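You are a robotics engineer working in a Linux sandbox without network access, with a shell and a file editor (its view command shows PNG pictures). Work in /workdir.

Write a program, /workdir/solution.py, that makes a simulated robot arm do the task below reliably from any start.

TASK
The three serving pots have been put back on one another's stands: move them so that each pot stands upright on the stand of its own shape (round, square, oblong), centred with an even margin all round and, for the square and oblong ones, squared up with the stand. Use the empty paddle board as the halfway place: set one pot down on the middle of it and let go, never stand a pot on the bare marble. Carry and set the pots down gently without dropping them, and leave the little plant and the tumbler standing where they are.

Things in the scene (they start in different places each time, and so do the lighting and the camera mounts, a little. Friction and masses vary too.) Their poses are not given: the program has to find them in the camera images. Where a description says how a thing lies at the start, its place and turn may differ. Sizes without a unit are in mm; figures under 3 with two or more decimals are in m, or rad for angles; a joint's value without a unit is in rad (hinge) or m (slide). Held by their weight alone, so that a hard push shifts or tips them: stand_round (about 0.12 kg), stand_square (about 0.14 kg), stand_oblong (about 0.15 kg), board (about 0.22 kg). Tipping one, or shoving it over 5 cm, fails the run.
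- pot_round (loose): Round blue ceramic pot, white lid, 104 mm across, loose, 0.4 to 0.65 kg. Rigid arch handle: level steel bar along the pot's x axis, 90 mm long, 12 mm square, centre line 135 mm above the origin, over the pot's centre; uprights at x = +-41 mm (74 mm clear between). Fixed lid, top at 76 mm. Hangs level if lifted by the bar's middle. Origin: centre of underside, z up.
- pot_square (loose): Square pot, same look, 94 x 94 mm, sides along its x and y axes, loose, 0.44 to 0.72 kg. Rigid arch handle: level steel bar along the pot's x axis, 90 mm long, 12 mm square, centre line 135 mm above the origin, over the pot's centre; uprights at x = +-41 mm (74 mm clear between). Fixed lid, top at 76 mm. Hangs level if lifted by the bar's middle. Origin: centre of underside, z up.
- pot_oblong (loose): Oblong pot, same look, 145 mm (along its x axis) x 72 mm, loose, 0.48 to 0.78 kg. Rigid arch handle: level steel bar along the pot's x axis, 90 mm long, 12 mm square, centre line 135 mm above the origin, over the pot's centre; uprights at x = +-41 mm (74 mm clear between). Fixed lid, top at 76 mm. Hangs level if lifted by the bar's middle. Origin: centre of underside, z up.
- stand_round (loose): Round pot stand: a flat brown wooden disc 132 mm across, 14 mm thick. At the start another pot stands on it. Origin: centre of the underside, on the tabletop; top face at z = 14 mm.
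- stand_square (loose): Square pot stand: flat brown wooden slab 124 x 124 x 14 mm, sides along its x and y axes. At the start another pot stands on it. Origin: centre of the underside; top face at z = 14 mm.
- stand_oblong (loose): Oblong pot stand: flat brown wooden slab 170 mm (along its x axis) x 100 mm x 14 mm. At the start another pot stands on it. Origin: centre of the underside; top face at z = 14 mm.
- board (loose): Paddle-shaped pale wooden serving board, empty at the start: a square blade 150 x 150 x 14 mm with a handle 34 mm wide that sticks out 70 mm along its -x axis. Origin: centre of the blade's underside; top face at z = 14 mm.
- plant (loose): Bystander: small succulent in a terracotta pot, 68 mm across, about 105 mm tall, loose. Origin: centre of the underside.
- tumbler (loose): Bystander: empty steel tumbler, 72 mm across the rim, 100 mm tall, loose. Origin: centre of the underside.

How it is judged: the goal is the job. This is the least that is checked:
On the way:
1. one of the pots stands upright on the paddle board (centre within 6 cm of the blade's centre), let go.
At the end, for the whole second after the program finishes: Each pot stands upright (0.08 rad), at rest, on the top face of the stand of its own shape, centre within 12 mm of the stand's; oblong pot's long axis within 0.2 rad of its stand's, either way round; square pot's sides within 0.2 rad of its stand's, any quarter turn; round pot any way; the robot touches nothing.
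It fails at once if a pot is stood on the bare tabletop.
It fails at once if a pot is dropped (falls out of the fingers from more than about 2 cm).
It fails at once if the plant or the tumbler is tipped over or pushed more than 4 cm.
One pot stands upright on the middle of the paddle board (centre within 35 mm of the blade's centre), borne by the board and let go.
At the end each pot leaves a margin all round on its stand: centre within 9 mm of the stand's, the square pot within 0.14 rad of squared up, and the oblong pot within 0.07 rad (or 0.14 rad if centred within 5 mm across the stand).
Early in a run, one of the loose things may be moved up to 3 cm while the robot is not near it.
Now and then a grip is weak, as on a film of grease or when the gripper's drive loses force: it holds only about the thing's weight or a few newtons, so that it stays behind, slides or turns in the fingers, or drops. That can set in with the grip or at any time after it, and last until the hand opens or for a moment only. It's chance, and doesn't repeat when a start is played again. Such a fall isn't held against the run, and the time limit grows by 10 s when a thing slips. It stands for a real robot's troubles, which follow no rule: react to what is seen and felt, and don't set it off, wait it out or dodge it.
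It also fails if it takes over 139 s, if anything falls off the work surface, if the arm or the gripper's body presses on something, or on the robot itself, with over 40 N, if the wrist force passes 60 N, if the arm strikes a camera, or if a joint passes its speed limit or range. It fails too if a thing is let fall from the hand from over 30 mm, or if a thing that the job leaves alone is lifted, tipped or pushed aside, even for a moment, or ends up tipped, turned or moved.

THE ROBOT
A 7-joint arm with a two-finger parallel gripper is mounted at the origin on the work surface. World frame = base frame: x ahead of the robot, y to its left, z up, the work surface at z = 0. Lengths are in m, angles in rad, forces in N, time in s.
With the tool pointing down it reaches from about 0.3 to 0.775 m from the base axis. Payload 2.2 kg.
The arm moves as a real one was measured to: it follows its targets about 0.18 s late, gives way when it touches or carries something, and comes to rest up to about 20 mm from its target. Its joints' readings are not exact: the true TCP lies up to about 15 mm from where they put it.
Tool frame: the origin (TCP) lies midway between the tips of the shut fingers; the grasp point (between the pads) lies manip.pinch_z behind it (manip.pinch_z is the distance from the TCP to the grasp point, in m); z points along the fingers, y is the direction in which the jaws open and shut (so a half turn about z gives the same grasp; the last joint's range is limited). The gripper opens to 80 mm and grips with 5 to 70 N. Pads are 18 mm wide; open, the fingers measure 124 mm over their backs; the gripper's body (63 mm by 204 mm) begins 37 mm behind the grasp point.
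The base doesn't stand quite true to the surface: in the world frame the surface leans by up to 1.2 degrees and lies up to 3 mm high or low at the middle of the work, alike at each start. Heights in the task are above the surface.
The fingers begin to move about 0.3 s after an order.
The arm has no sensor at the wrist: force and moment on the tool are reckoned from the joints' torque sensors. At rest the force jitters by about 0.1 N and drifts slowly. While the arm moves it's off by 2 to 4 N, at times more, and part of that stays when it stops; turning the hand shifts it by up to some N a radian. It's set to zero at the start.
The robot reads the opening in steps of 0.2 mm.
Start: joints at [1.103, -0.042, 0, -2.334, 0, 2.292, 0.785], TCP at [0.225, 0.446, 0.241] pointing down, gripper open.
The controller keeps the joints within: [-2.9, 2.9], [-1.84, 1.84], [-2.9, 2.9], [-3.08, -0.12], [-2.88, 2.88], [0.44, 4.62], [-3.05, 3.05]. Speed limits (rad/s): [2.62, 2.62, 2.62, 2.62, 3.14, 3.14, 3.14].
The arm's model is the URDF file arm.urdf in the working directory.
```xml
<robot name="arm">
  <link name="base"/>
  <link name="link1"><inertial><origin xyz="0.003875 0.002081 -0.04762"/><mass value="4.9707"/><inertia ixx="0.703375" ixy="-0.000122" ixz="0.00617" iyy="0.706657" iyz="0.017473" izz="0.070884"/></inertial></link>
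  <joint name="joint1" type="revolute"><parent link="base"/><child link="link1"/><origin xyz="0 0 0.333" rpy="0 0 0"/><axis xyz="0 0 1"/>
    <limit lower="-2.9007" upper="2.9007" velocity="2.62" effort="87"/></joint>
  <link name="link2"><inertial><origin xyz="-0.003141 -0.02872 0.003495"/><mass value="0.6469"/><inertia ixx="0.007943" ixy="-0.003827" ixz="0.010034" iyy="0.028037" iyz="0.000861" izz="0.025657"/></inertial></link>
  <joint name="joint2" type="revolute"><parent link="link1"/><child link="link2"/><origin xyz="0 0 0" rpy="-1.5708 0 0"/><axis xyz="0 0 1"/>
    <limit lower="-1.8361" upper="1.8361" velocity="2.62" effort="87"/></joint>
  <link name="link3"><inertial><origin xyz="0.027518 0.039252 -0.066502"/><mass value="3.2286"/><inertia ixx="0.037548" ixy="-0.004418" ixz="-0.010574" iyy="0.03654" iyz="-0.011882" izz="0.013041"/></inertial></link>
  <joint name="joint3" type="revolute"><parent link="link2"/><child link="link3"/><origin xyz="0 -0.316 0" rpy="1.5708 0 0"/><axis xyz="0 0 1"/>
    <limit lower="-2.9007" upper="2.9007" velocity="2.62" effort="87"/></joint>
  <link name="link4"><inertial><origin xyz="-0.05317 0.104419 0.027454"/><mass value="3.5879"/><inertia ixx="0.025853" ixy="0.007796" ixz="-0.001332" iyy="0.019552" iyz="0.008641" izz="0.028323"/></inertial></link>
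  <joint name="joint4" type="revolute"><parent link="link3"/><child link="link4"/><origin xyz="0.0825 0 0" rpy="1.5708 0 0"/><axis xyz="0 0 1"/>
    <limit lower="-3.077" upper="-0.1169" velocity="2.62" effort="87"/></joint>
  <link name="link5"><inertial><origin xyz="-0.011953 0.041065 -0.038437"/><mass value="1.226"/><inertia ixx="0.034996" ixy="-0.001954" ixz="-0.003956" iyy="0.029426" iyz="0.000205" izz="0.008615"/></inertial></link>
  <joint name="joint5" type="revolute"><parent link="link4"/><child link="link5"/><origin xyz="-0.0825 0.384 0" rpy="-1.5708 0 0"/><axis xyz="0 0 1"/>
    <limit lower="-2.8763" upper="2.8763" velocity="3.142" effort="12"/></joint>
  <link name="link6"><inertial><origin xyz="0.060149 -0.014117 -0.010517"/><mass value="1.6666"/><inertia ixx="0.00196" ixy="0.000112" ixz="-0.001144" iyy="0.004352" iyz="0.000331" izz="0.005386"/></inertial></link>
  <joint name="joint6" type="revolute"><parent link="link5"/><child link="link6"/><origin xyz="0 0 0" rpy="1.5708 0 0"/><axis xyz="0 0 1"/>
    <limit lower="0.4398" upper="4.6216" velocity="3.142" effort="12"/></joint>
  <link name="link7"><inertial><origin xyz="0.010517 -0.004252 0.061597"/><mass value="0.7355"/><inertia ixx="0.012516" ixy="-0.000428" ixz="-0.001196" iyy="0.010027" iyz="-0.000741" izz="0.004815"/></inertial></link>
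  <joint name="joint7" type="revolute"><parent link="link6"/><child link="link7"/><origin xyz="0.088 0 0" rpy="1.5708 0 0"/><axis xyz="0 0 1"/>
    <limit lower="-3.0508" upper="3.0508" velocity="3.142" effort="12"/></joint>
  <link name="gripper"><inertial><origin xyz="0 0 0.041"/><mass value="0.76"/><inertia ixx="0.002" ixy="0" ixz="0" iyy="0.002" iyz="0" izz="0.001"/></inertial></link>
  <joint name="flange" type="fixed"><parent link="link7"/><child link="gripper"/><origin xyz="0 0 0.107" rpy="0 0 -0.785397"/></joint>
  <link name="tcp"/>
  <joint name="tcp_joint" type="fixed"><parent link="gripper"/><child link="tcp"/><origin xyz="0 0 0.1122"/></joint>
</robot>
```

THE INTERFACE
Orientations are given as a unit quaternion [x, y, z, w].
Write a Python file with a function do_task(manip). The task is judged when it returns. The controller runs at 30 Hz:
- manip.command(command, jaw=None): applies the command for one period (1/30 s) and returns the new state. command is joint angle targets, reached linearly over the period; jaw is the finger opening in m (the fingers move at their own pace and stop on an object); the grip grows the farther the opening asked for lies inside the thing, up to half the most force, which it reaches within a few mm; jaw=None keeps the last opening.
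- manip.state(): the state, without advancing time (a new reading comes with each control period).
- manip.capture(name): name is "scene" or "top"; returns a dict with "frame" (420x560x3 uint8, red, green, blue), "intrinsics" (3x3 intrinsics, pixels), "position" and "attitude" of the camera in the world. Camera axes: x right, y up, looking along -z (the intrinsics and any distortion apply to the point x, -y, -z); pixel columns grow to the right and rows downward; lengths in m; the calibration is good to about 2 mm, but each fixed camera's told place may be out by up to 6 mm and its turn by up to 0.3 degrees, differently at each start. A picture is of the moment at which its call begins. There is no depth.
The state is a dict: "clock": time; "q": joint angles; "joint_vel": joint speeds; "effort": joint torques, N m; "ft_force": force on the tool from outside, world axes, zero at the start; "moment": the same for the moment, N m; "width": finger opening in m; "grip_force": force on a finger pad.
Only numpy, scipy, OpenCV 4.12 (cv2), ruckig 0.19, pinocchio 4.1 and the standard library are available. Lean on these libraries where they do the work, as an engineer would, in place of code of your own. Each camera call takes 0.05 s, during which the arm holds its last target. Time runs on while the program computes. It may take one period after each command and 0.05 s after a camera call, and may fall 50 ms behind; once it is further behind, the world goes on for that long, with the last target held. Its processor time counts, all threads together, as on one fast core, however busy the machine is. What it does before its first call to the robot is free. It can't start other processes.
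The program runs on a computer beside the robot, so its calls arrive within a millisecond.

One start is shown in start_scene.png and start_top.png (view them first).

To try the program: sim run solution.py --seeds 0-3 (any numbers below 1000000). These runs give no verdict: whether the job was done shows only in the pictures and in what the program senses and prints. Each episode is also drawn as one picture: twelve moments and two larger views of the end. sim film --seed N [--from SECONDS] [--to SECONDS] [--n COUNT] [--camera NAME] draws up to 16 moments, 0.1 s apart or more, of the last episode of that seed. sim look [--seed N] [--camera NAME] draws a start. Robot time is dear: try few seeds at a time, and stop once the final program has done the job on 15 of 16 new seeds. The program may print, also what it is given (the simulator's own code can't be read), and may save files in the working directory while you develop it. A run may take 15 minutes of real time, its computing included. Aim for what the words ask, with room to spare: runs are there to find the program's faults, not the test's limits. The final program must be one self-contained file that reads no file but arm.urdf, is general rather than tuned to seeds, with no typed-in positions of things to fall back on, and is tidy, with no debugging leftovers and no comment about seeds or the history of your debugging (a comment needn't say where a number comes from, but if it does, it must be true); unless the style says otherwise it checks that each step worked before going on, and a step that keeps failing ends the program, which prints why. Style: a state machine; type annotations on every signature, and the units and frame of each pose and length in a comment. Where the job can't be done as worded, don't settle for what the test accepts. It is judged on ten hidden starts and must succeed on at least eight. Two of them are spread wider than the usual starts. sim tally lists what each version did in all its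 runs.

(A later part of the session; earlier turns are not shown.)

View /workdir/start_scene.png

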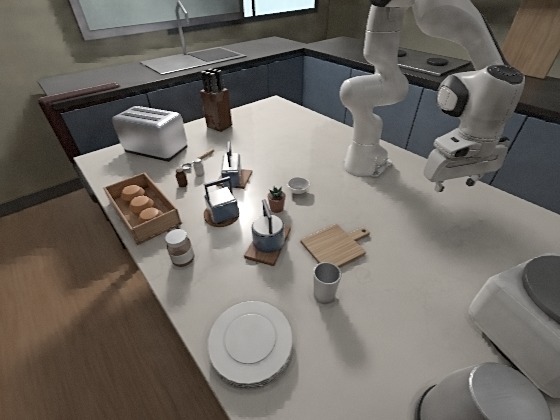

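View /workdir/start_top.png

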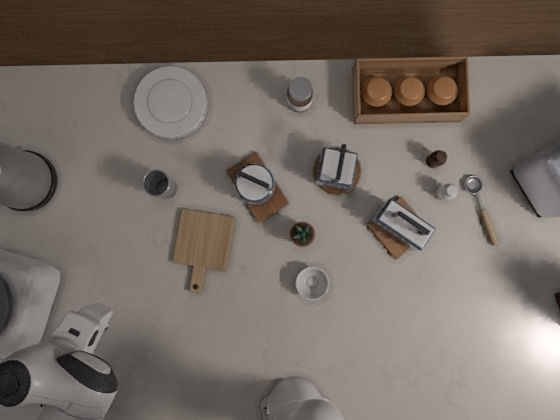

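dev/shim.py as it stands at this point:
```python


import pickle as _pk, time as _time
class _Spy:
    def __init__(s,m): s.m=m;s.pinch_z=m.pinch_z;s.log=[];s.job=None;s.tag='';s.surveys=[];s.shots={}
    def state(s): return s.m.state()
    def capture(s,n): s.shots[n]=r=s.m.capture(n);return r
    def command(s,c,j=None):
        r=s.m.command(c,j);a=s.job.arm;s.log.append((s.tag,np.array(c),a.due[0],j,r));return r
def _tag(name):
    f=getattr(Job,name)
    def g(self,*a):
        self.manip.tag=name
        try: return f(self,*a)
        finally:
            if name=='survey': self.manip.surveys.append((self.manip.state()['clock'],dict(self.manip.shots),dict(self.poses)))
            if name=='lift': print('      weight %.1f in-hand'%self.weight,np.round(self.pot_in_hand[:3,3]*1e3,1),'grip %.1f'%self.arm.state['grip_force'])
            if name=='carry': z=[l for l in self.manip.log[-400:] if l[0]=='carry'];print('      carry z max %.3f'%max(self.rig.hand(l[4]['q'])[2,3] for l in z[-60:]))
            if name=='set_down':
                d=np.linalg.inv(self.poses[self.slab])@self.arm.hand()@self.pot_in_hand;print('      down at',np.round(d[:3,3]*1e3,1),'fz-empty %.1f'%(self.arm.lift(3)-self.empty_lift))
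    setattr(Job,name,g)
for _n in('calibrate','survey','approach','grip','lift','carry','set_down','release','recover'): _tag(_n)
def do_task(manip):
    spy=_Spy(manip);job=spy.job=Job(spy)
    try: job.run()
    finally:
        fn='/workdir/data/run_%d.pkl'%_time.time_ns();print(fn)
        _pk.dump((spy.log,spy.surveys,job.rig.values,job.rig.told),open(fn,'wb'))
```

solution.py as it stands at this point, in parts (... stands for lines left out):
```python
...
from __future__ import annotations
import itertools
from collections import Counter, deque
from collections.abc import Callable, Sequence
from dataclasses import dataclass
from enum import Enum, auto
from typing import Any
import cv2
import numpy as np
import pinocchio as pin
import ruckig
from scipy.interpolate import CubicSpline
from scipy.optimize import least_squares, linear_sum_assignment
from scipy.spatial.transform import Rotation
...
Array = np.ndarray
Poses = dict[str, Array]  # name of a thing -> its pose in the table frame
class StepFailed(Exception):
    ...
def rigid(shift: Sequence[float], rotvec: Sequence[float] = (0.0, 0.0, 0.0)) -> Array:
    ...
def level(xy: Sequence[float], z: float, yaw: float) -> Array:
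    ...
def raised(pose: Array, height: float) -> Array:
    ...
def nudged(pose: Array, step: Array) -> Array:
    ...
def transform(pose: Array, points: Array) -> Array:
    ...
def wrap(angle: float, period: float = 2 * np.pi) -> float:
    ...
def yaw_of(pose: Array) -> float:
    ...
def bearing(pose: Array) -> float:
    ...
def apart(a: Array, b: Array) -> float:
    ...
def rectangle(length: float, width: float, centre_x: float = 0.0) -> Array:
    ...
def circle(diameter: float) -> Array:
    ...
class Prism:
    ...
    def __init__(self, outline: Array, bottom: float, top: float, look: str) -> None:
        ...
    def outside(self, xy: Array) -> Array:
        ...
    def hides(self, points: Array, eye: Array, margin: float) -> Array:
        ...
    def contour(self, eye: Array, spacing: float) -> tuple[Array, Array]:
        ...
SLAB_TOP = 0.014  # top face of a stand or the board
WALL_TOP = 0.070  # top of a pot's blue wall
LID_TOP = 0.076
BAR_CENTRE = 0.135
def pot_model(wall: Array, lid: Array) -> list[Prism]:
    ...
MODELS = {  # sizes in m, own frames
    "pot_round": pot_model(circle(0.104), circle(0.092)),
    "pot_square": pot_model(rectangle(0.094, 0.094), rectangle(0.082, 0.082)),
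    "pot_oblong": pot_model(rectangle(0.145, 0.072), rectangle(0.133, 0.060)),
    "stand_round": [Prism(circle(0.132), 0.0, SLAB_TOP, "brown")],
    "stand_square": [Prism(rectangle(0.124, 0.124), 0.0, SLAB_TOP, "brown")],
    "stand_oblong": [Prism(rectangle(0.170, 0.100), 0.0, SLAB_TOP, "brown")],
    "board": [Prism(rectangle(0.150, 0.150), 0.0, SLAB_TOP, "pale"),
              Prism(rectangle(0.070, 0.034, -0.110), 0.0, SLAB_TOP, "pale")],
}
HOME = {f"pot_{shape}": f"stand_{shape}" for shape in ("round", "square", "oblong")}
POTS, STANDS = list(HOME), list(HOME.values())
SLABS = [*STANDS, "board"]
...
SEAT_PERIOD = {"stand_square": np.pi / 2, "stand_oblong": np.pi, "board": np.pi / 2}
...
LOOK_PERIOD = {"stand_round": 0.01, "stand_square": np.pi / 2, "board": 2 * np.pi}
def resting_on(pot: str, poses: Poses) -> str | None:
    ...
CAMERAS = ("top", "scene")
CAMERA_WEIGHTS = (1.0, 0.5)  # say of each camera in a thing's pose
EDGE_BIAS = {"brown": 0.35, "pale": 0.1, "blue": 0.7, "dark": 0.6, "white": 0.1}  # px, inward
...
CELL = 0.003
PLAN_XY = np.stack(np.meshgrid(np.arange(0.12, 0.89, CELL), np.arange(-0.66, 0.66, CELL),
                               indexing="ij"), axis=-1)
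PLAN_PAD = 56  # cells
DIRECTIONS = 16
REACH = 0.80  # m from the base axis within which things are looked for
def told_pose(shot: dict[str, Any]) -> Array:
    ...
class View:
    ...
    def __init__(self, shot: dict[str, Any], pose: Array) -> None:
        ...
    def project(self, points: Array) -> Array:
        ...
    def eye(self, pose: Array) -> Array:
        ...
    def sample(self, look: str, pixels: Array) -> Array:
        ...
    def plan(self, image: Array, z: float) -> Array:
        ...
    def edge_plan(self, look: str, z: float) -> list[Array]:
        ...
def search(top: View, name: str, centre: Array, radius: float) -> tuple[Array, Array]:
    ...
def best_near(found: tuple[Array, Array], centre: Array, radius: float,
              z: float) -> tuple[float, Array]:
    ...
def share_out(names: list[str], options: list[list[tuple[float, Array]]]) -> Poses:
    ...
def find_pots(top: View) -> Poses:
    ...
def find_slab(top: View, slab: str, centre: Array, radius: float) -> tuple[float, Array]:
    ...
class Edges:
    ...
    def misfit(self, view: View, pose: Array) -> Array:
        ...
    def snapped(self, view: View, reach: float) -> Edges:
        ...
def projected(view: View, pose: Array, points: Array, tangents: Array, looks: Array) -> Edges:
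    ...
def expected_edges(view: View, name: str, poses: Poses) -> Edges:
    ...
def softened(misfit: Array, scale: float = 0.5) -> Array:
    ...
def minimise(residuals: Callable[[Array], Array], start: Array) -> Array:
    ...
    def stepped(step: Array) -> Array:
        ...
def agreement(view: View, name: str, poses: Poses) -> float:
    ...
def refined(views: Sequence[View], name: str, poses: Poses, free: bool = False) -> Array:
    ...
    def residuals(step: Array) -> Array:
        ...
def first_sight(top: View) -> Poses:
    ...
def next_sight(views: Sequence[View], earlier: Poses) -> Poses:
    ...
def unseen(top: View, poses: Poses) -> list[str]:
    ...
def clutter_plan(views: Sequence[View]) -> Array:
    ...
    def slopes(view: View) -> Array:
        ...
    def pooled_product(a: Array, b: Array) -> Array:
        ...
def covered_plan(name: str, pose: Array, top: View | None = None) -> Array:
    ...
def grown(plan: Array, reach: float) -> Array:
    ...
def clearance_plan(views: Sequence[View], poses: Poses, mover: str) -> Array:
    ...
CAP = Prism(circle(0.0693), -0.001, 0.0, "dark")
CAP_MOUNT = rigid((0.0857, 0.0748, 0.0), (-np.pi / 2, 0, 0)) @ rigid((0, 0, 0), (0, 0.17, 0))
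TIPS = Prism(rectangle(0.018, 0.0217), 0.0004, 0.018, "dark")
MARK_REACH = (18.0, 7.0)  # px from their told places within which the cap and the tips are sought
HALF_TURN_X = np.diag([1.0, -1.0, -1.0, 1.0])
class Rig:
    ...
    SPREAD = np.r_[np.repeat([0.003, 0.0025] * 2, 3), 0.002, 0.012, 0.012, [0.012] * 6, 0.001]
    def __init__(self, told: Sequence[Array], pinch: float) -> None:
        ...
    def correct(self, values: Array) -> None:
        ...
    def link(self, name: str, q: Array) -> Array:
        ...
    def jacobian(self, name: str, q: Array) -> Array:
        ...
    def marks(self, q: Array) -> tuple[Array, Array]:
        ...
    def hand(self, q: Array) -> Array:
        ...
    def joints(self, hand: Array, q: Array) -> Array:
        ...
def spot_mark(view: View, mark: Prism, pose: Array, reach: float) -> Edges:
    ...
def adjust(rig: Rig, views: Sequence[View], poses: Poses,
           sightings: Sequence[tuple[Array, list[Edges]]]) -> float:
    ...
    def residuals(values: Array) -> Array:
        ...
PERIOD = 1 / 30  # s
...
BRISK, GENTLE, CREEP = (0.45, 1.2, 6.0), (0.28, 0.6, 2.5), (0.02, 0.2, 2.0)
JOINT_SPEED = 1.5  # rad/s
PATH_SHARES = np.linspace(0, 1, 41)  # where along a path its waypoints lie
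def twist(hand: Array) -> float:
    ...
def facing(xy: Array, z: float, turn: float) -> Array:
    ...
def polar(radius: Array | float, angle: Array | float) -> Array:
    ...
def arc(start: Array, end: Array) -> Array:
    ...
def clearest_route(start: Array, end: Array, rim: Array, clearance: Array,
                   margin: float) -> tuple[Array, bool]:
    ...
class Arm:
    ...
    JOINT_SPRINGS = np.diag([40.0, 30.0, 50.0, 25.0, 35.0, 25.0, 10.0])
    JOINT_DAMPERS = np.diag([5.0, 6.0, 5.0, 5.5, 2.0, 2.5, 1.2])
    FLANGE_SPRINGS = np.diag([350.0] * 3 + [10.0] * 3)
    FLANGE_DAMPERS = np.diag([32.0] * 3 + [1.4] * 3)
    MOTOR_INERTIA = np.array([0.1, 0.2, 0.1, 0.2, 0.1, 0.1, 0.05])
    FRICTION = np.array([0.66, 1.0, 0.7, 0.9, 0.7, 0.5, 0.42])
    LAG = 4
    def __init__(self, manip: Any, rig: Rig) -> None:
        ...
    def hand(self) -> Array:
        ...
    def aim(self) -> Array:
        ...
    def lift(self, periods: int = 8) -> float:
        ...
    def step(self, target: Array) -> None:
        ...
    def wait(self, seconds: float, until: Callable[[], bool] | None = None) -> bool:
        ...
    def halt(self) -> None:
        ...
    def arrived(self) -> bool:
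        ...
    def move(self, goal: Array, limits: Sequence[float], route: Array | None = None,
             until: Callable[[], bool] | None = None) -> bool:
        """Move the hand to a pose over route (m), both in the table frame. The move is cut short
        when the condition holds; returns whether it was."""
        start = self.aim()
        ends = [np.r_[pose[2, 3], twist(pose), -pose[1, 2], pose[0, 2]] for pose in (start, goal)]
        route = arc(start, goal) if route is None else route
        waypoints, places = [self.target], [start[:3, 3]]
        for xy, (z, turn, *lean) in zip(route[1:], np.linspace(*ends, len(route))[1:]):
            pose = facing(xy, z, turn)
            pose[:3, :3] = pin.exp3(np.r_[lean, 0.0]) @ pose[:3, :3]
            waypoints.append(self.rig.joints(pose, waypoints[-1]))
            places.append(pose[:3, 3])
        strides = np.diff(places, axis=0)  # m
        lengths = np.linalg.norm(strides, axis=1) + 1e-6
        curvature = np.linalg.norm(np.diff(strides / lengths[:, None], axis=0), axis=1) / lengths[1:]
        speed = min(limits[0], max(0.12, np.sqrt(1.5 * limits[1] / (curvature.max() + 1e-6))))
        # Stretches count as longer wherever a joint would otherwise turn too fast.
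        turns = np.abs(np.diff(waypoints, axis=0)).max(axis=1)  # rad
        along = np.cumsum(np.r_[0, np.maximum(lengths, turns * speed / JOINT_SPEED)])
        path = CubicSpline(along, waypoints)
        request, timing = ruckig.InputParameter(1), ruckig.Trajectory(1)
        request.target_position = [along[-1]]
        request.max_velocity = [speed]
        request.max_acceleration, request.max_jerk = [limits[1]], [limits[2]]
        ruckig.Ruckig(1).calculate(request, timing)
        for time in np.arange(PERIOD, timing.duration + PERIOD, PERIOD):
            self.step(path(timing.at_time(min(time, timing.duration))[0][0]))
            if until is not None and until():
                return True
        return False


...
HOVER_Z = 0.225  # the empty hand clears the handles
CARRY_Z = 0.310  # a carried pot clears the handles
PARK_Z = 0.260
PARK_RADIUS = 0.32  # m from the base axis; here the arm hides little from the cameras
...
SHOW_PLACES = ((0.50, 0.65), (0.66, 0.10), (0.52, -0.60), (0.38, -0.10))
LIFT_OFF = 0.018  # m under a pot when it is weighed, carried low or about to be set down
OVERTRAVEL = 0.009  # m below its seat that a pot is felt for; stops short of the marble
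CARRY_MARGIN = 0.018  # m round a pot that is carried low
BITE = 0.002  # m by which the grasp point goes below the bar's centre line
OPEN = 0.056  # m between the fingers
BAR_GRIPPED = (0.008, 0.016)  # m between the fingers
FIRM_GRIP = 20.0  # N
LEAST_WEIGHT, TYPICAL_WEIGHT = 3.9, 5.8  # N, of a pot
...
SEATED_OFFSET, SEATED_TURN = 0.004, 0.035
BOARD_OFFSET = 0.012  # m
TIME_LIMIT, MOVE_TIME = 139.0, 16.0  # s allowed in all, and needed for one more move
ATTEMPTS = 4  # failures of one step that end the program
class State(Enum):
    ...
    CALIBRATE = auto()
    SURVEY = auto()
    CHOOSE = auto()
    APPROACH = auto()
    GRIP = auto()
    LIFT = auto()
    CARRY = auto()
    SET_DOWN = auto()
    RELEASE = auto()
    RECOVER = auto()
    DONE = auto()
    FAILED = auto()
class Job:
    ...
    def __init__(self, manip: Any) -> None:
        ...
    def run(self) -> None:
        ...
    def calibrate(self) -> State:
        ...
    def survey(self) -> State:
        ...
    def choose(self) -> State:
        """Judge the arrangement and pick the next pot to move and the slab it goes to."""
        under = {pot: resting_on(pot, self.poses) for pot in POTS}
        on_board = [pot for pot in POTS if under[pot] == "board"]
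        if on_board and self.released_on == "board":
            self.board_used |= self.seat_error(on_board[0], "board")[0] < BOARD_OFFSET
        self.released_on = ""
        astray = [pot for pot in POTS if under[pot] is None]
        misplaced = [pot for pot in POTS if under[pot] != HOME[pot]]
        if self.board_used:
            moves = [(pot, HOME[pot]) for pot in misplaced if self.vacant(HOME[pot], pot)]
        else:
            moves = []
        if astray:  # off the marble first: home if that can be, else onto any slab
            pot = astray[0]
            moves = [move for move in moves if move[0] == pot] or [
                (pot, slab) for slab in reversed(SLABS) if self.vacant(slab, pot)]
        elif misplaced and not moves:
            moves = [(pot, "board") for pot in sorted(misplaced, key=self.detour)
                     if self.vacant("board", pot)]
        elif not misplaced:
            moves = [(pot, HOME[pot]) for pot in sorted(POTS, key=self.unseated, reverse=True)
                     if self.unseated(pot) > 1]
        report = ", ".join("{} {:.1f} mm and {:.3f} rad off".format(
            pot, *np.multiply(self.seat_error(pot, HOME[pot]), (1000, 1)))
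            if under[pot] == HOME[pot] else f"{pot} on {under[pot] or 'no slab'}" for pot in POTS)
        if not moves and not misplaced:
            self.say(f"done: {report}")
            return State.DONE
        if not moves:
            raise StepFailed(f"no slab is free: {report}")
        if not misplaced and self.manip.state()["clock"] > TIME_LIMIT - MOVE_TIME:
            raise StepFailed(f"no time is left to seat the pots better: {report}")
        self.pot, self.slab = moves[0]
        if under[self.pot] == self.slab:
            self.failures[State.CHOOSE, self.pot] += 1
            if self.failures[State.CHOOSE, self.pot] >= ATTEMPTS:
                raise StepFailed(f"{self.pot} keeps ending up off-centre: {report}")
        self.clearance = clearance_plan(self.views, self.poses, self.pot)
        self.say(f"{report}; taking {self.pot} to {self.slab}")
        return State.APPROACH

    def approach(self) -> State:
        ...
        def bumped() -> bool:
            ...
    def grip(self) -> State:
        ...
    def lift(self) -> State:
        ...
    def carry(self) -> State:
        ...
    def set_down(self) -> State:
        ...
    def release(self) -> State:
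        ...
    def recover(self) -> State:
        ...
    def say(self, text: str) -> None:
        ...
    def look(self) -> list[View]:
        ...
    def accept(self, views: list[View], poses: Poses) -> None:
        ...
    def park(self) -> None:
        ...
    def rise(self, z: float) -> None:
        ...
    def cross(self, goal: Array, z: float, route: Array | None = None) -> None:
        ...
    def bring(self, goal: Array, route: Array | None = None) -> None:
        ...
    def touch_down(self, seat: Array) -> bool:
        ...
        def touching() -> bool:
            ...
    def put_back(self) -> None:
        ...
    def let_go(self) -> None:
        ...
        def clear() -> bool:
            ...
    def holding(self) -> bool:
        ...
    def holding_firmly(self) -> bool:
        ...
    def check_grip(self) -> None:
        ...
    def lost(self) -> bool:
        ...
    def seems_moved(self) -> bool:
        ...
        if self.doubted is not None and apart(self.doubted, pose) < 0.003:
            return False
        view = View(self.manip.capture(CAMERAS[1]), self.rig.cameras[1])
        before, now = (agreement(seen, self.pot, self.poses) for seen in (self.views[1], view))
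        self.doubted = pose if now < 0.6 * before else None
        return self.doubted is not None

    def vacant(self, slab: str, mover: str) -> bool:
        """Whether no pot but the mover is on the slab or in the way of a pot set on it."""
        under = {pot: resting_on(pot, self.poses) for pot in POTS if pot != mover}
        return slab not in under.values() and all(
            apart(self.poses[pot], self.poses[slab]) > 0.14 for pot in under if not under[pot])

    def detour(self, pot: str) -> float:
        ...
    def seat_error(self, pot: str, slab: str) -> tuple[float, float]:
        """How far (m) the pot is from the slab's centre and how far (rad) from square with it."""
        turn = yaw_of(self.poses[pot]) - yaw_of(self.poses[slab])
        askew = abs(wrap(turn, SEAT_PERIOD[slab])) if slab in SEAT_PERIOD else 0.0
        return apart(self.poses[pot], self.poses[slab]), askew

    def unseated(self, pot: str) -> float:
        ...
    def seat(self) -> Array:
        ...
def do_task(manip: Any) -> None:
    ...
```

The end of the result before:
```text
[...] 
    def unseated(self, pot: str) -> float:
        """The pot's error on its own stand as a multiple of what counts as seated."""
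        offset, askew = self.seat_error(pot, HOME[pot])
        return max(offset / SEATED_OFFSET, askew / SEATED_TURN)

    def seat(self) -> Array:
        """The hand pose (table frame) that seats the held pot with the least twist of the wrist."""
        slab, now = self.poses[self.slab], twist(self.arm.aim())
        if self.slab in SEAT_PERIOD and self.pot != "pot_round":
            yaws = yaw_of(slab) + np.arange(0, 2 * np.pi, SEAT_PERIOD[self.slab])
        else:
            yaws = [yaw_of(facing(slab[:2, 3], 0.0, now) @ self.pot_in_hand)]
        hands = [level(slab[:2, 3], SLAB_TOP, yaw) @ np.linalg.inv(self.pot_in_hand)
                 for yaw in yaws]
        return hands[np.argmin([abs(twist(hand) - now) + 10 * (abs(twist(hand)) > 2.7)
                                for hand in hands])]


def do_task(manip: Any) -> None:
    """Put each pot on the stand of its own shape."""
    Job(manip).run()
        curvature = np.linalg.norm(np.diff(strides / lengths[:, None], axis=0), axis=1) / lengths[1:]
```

```bash
cd /workdir; python3 - <<'E'
s=open('solution.py').read()
def rep(a,b):
    global s
    assert s.count(a)==1,(s.count(a),a); s=s.replace(a,b)
def between(a,b,new):
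    global s
    i=s.index(a);j=s.index(b,i);s=s[:i]+new+s[j:]
rep('''        curvature = np.linalg.norm(np.diff(strides / lengths[:, None], axis=0), axis=1) / lengths[1:]
        speed = min(limits[0], max(0.12, np.sqrt(1.5 * limits[1] / (curvature.max() + 1e-6))))
''','''        bends = np.linalg.norm(np.diff(strides / lengths[:, None], axis=0), axis=1)  # rad
        tightest = np.min(lengths[1:] / (bends + 1e-9))  # m, radius of the sharpest bend
        speed = min(limits[0], max(0.12, np.sqrt(1.5 * limits[1] * tightest)))  # m/s
''')
between("        under = {pot: resting_on(pot, self.poses) for pot in POTS}\n        on_board","        self.clearance = clearance_plan(",'''        under = {pot: resting_on(pot, self.poses) for pot in POTS}
        if self.released_on == under.get(self.pot) == "board":
            self.board_used |= self.seat_error(self.pot, "board")[0] < BOARD_OFFSET
        self.released_on = ""
        report = ", ".join(self.describe(pot, under[pot]) for pot in POTS)
        moves = self.useful_moves(under)
        if under == HOME and not moves:
            self.say(f"done: {report}")
            return State.DONE
        if not moves:
            raise StepFailed(f"no slab is free: {report}")
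        if under == HOME and self.manip.state()["clock"] > TIME_LIMIT - MOVE_TIME:
            raise StepFailed(f"no time is left to seat the pots better: {report}")
        self.pot, self.slab = moves[0]
        if under[self.pot] == self.slab:
            self.failures[State.CHOOSE, self.pot] += 1
            if self.failures[State.CHOOSE, self.pot] >= ATTEMPTS:
                raise StepFailed(f"{self.pot} keeps ending up off-centre: {report}")
''')
rep('''    def vacant(self''','''    def useful_moves(self, under: dict[str, str | None]) -> list[tuple[str, str]]:
        """Moves (pot, slab) that advance the job, best first, given the slab under each pot."""
        misplaced = [pot for pot in POTS if under[pot] != HOME[pot]]
        if not misplaced:
            return [(pot, HOME[pot]) for pot in sorted(POTS, key=self.unseated, reverse=True)
                    if self.unseated(pot) > 1]
        astray = [pot for pot in POTS if under[pot] is None]  # these leave the marble first
        movers = astray or sorted(misplaced, key=self.detour)
        moves = [(pot, HOME[pot]) for pot in movers if self.board_used]
        moves += [(pot, "board") for pot in movers]
        moves += [(pot, stand) for pot in astray for stand in STANDS]
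        return [(pot, slab) for pot, slab in moves if self.vacant(slab, pot)]

    def describe(self, pot: str, slab: str | None) -> str:
        """Where a pot stands, for the log."""
        if slab is None:
            return f"{pot} on no slab"
        if slab not in (HOME[pot], "board"):
            return f"{pot} on {slab}"
        offset, askew = self.seat_error(pot, slab)
        return f"{pot} on {slab} ({offset * 1000:.1f} mm, {askew:.3f} rad off)"

    def vacant(self''')
rep('''        askew = abs(wrap(turn, SEAT_PERIOD[slab])) if slab in SEAT_PERIOD else 0.0
''','''        askew = 0.0 if pot == "pot_round" else abs(wrap(turn, SEAT_PERIOD[slab]))
''')
open('solution.py','w').write(s)
t=open('dev/shim.py').read().replace("if name=='carry': z=","if name=='carry' and self.manip.log[-1][0]=='carry': z=");open('dev/shim.py','w').write(t)
E
cat > dev/inject2.py <<'E'
_cmd=_Spy.command
def _command(s,c,j=None):
    d=s.__dict__
    if 'k' not in d: d.update(k=0,prev='',weak=False,n=0)
    if s.tag!=d['prev']: d['n']=0;d['k']+=s.tag=='grip'
    d['prev']=s.tag;d['n']+=1
    if j and j>.03: d['weak']=False
    if (d['k'],s.tag,d['n']) in ((1,'grip',1),(2,'lift',1),(4,'carry',8)): d['weak']=True;print('   WEAK from',round(s.m.state()['clock'],1))
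    if d['weak'] and j==0: j=0.0116
    r=_cmd(s,c,j)
    if d['weak'] and d['n']%20==0: print('      ',s.tag,round(r['grip_force'],1),round(r['width']*1e3,1),round(r['ft_force'][2],1))
    return r
_Spy.command=_command
E
awk 'length>100' solution.py; cat solution.py dev/shim.py dev/inject2.py > dev/weaktest.py; sim run dev/weaktest.py --seeds 16-17
```

```text
seed 16: ran (96.16 s, 4.51 s of it while the program computed)
  peaks (forces smoothed over 0.04 s; joint_speed as a share of its limit): {'wrist_N': 8.14, 'joint_speed': 0.58}
  printed:
    [ 10.7 s] pot_round on stand_oblong, pot_square on stand_round, pot_oblong on stand_square; taking pot_round to board
       WEAK from 13.4
           grip 0.0 23.8 1.4
    [ 14.7 s] GRIP failed: no firm grip on pot_round: 12.0 mm, 12.7 N
    [ 18.0 s] pot_round on stand_oblong, pot_square on stand_round, pot_oblong on stand_square; taking pot_round to board
       WEAK from 21.6
           lift 12.6 12.0 -4.3
          weight 6.7 in-hand [  -0.2    0.  -133.6] grip 12.6
    [ 22.7 s] LIFT failed: the grip on pot_round has weakened
           recover 12.6 12.0 -6.6
           recover 12.6 12.0 -5.2
    [ 27.7 s] pot_round on stand_oblong, pot_square on stand_round, pot_oblong on stand_square; taking pot_round to board
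          weight 5.0 in-hand [  -0.3    0.  -133.6] grip 35.0
          carry z max 0.166
          down at [ 1.5  0.1 13.1] fz-empty 0.8
    [ 39.7 s] pot_round on board (1.8 mm, 0.000 rad off), pot_square on stand_round, pot_oblong on stand_square; taking pot_oblong to stand_oblong
          weight 7.3 in-hand [   0.8    0.  -133.5] grip 35.0
       WEAK from 45.1
           carry 17.2 11.8 -7.5
          carry z max 0.310
    [ 46.2 s] CARRY failed: the grip on pot_oblong has weakened
           recover 12.9 12.0 -6.4
           recover 12.9 12.0 -5.9
           recover 12.9 12.0 -6.5
           recover 13.1 12.0 3.5
    [ 52.9 s] pot_round on board (1.7 mm, 0.000 rad off), pot_square on stand_round, pot_oblong on stand_square; taking pot_oblong to stand_oblong
          weight 5.9 in-hand [   0.7    0.  -133.6] grip 35.0
          carry z max 0.310
          down at [ 1.5 -0.2 14.8] fz-empty -1.1
    [ 70.2 s] pot_round on board (1.7 mm, 0.000 rad off), pot_square on stand_round, pot_oblong on stand_oblong (1.8 mm, 0.006 rad off); taking pot_square to stand_square
          weight 5.7 in-hand [   0.2    0.  -133.3] grip 35.0
          carry z max 0.167
          down at [-0.  -1.2 14.5] fz-empty -0.9
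    [ 82.5 s] pot_round on board (2.0 mm, 0.000 rad off), pot_square on stand_square (0.8 mm, 0.002 rad off), pot_oblong on stand_oblong (1.4 mm, 0.010 rad off); taking pot_round to stand_round
          weight 4.5 in-hand [   0.3    0.  -133.2] grip 35.0
          carry z max 0.166
          down at [ 1.2  0.1 13.5] fz-empty -0.8
    [ 94.8 s] done: pot_round on stand_round (1.5 mm, 0.000 rad off), pot_square on stand_square (1.0 mm, 0.008 rad off), pot_oblong on stand_oblong (1.2 mm, 0.002 rad off)
    /workdir/data/run_1799215056381642583.pkl
seed 17: ran (95.65 s, 4.63 s of it while the program computed)
  peaks (forces smoothed over 0.04 s; joint_speed as a share of its limit): {'wrist_N': 7.19, 'joint_speed': 0.57}
  printed:
    [ 10.8 s] pot_round on stand_oblong, pot_square on stand_round, pot_oblong on stand_square; taking pot_oblong to board
       WEAK from 13.8
           grip 0.0 23.8 0.1
    [ 15.1 s] GRIP failed: no firm grip on pot_oblong: 12.0 mm, 13.0 N
    [ 18.7 s] pot_round on stand_oblong, pot_square on stand_round, pot_oblong on stand_square; taking pot_oblong to board
       WEAK from 22.6
           lift 13.0 12.0 -4.8
          weight 5.9 in-hand [   0.5    0.  -133.4] grip 13.0
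    [ 23.7 s] LIFT failed: the grip on pot_oblong has weakened
           recover 13.0 12.0 -5.0
           recover 12.9 12.0 -3.1
    [ 29.0 s] pot_round on stand_oblong, pot_square on stand_round, pot_oblong on stand_square; taking pot_oblong to board
          weight 6.6 in-hand [   0.5    0.  -133.4] grip 35.0
          carry z max 0.167
          down at [ 1.4 -0.2 14.3] fz-empty 2.3
    [ 41.1 s] pot_round on stand_oblong, pot_square on stand_round, pot_oblong on board (1.3 mm, 0.009 rad off); taking pot_square to stand_square
          weight 3.9 in-hand [  -0.     0.  -133.6] grip 0.0
    [ 45.7 s] LIFT failed: pot_square stayed behind
    [ 48.9 s] pot_round on stand_oblong, pot_square on stand_round, pot_oblong on board (1.8 mm, 0.004 rad off); taking pot_square to stand_square
          weight 3.9 in-hand [ 1.000e-01  0.000e+00 -1.335e+02] grip 35.0
          carry z max 0.310
          down at [ 1.  -0.6 14.2] fz-empty 0.7
    [ 63.6 s] pot_round on stand_oblong, pot_square on stand_square (1.1 mm, 0.008 rad off), pot_oblong on board (1.2 mm, 0.012 rad off); taking pot_round to stand_round
          weight 6.4 in-hand [   0.2    0.  -133.6] grip 35.0
          carry z max 0.311
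          down at [ 1.1 -1.7 12.7] fz-empty 1.4
    [ 81.1 s] pot_round on stand_round (0.9 mm, 0.000 rad off), pot_square on stand_square (1.5 mm, 0.003 rad off), pot_oblong on board (1.0 mm, 0.009 rad off); taking pot_oblong to stand_oblong
          weight 6.9 in-hand [   0.3    0.  -133.5] grip 35.0
          carry z max 0.179
          down at [ 1.7  0.7 14.4] fz-empty -0.6
    [ 94.3 s] done: pot_round on stand_round (0.7 mm, 0.000 rad off), pot_square on stand_square (1.2 mm, 0.012 rad off), pot_oblong on stand_oblong (0.9 mm, 0.006 rad off)
    /workdir/data/run_1799215059199610379.pkl
seed 16 drawn, picture: /workdir/pics/film_56_16.png
seed 17 drawn, picture: /workdir/pics/film_56_17.png
2 run
```

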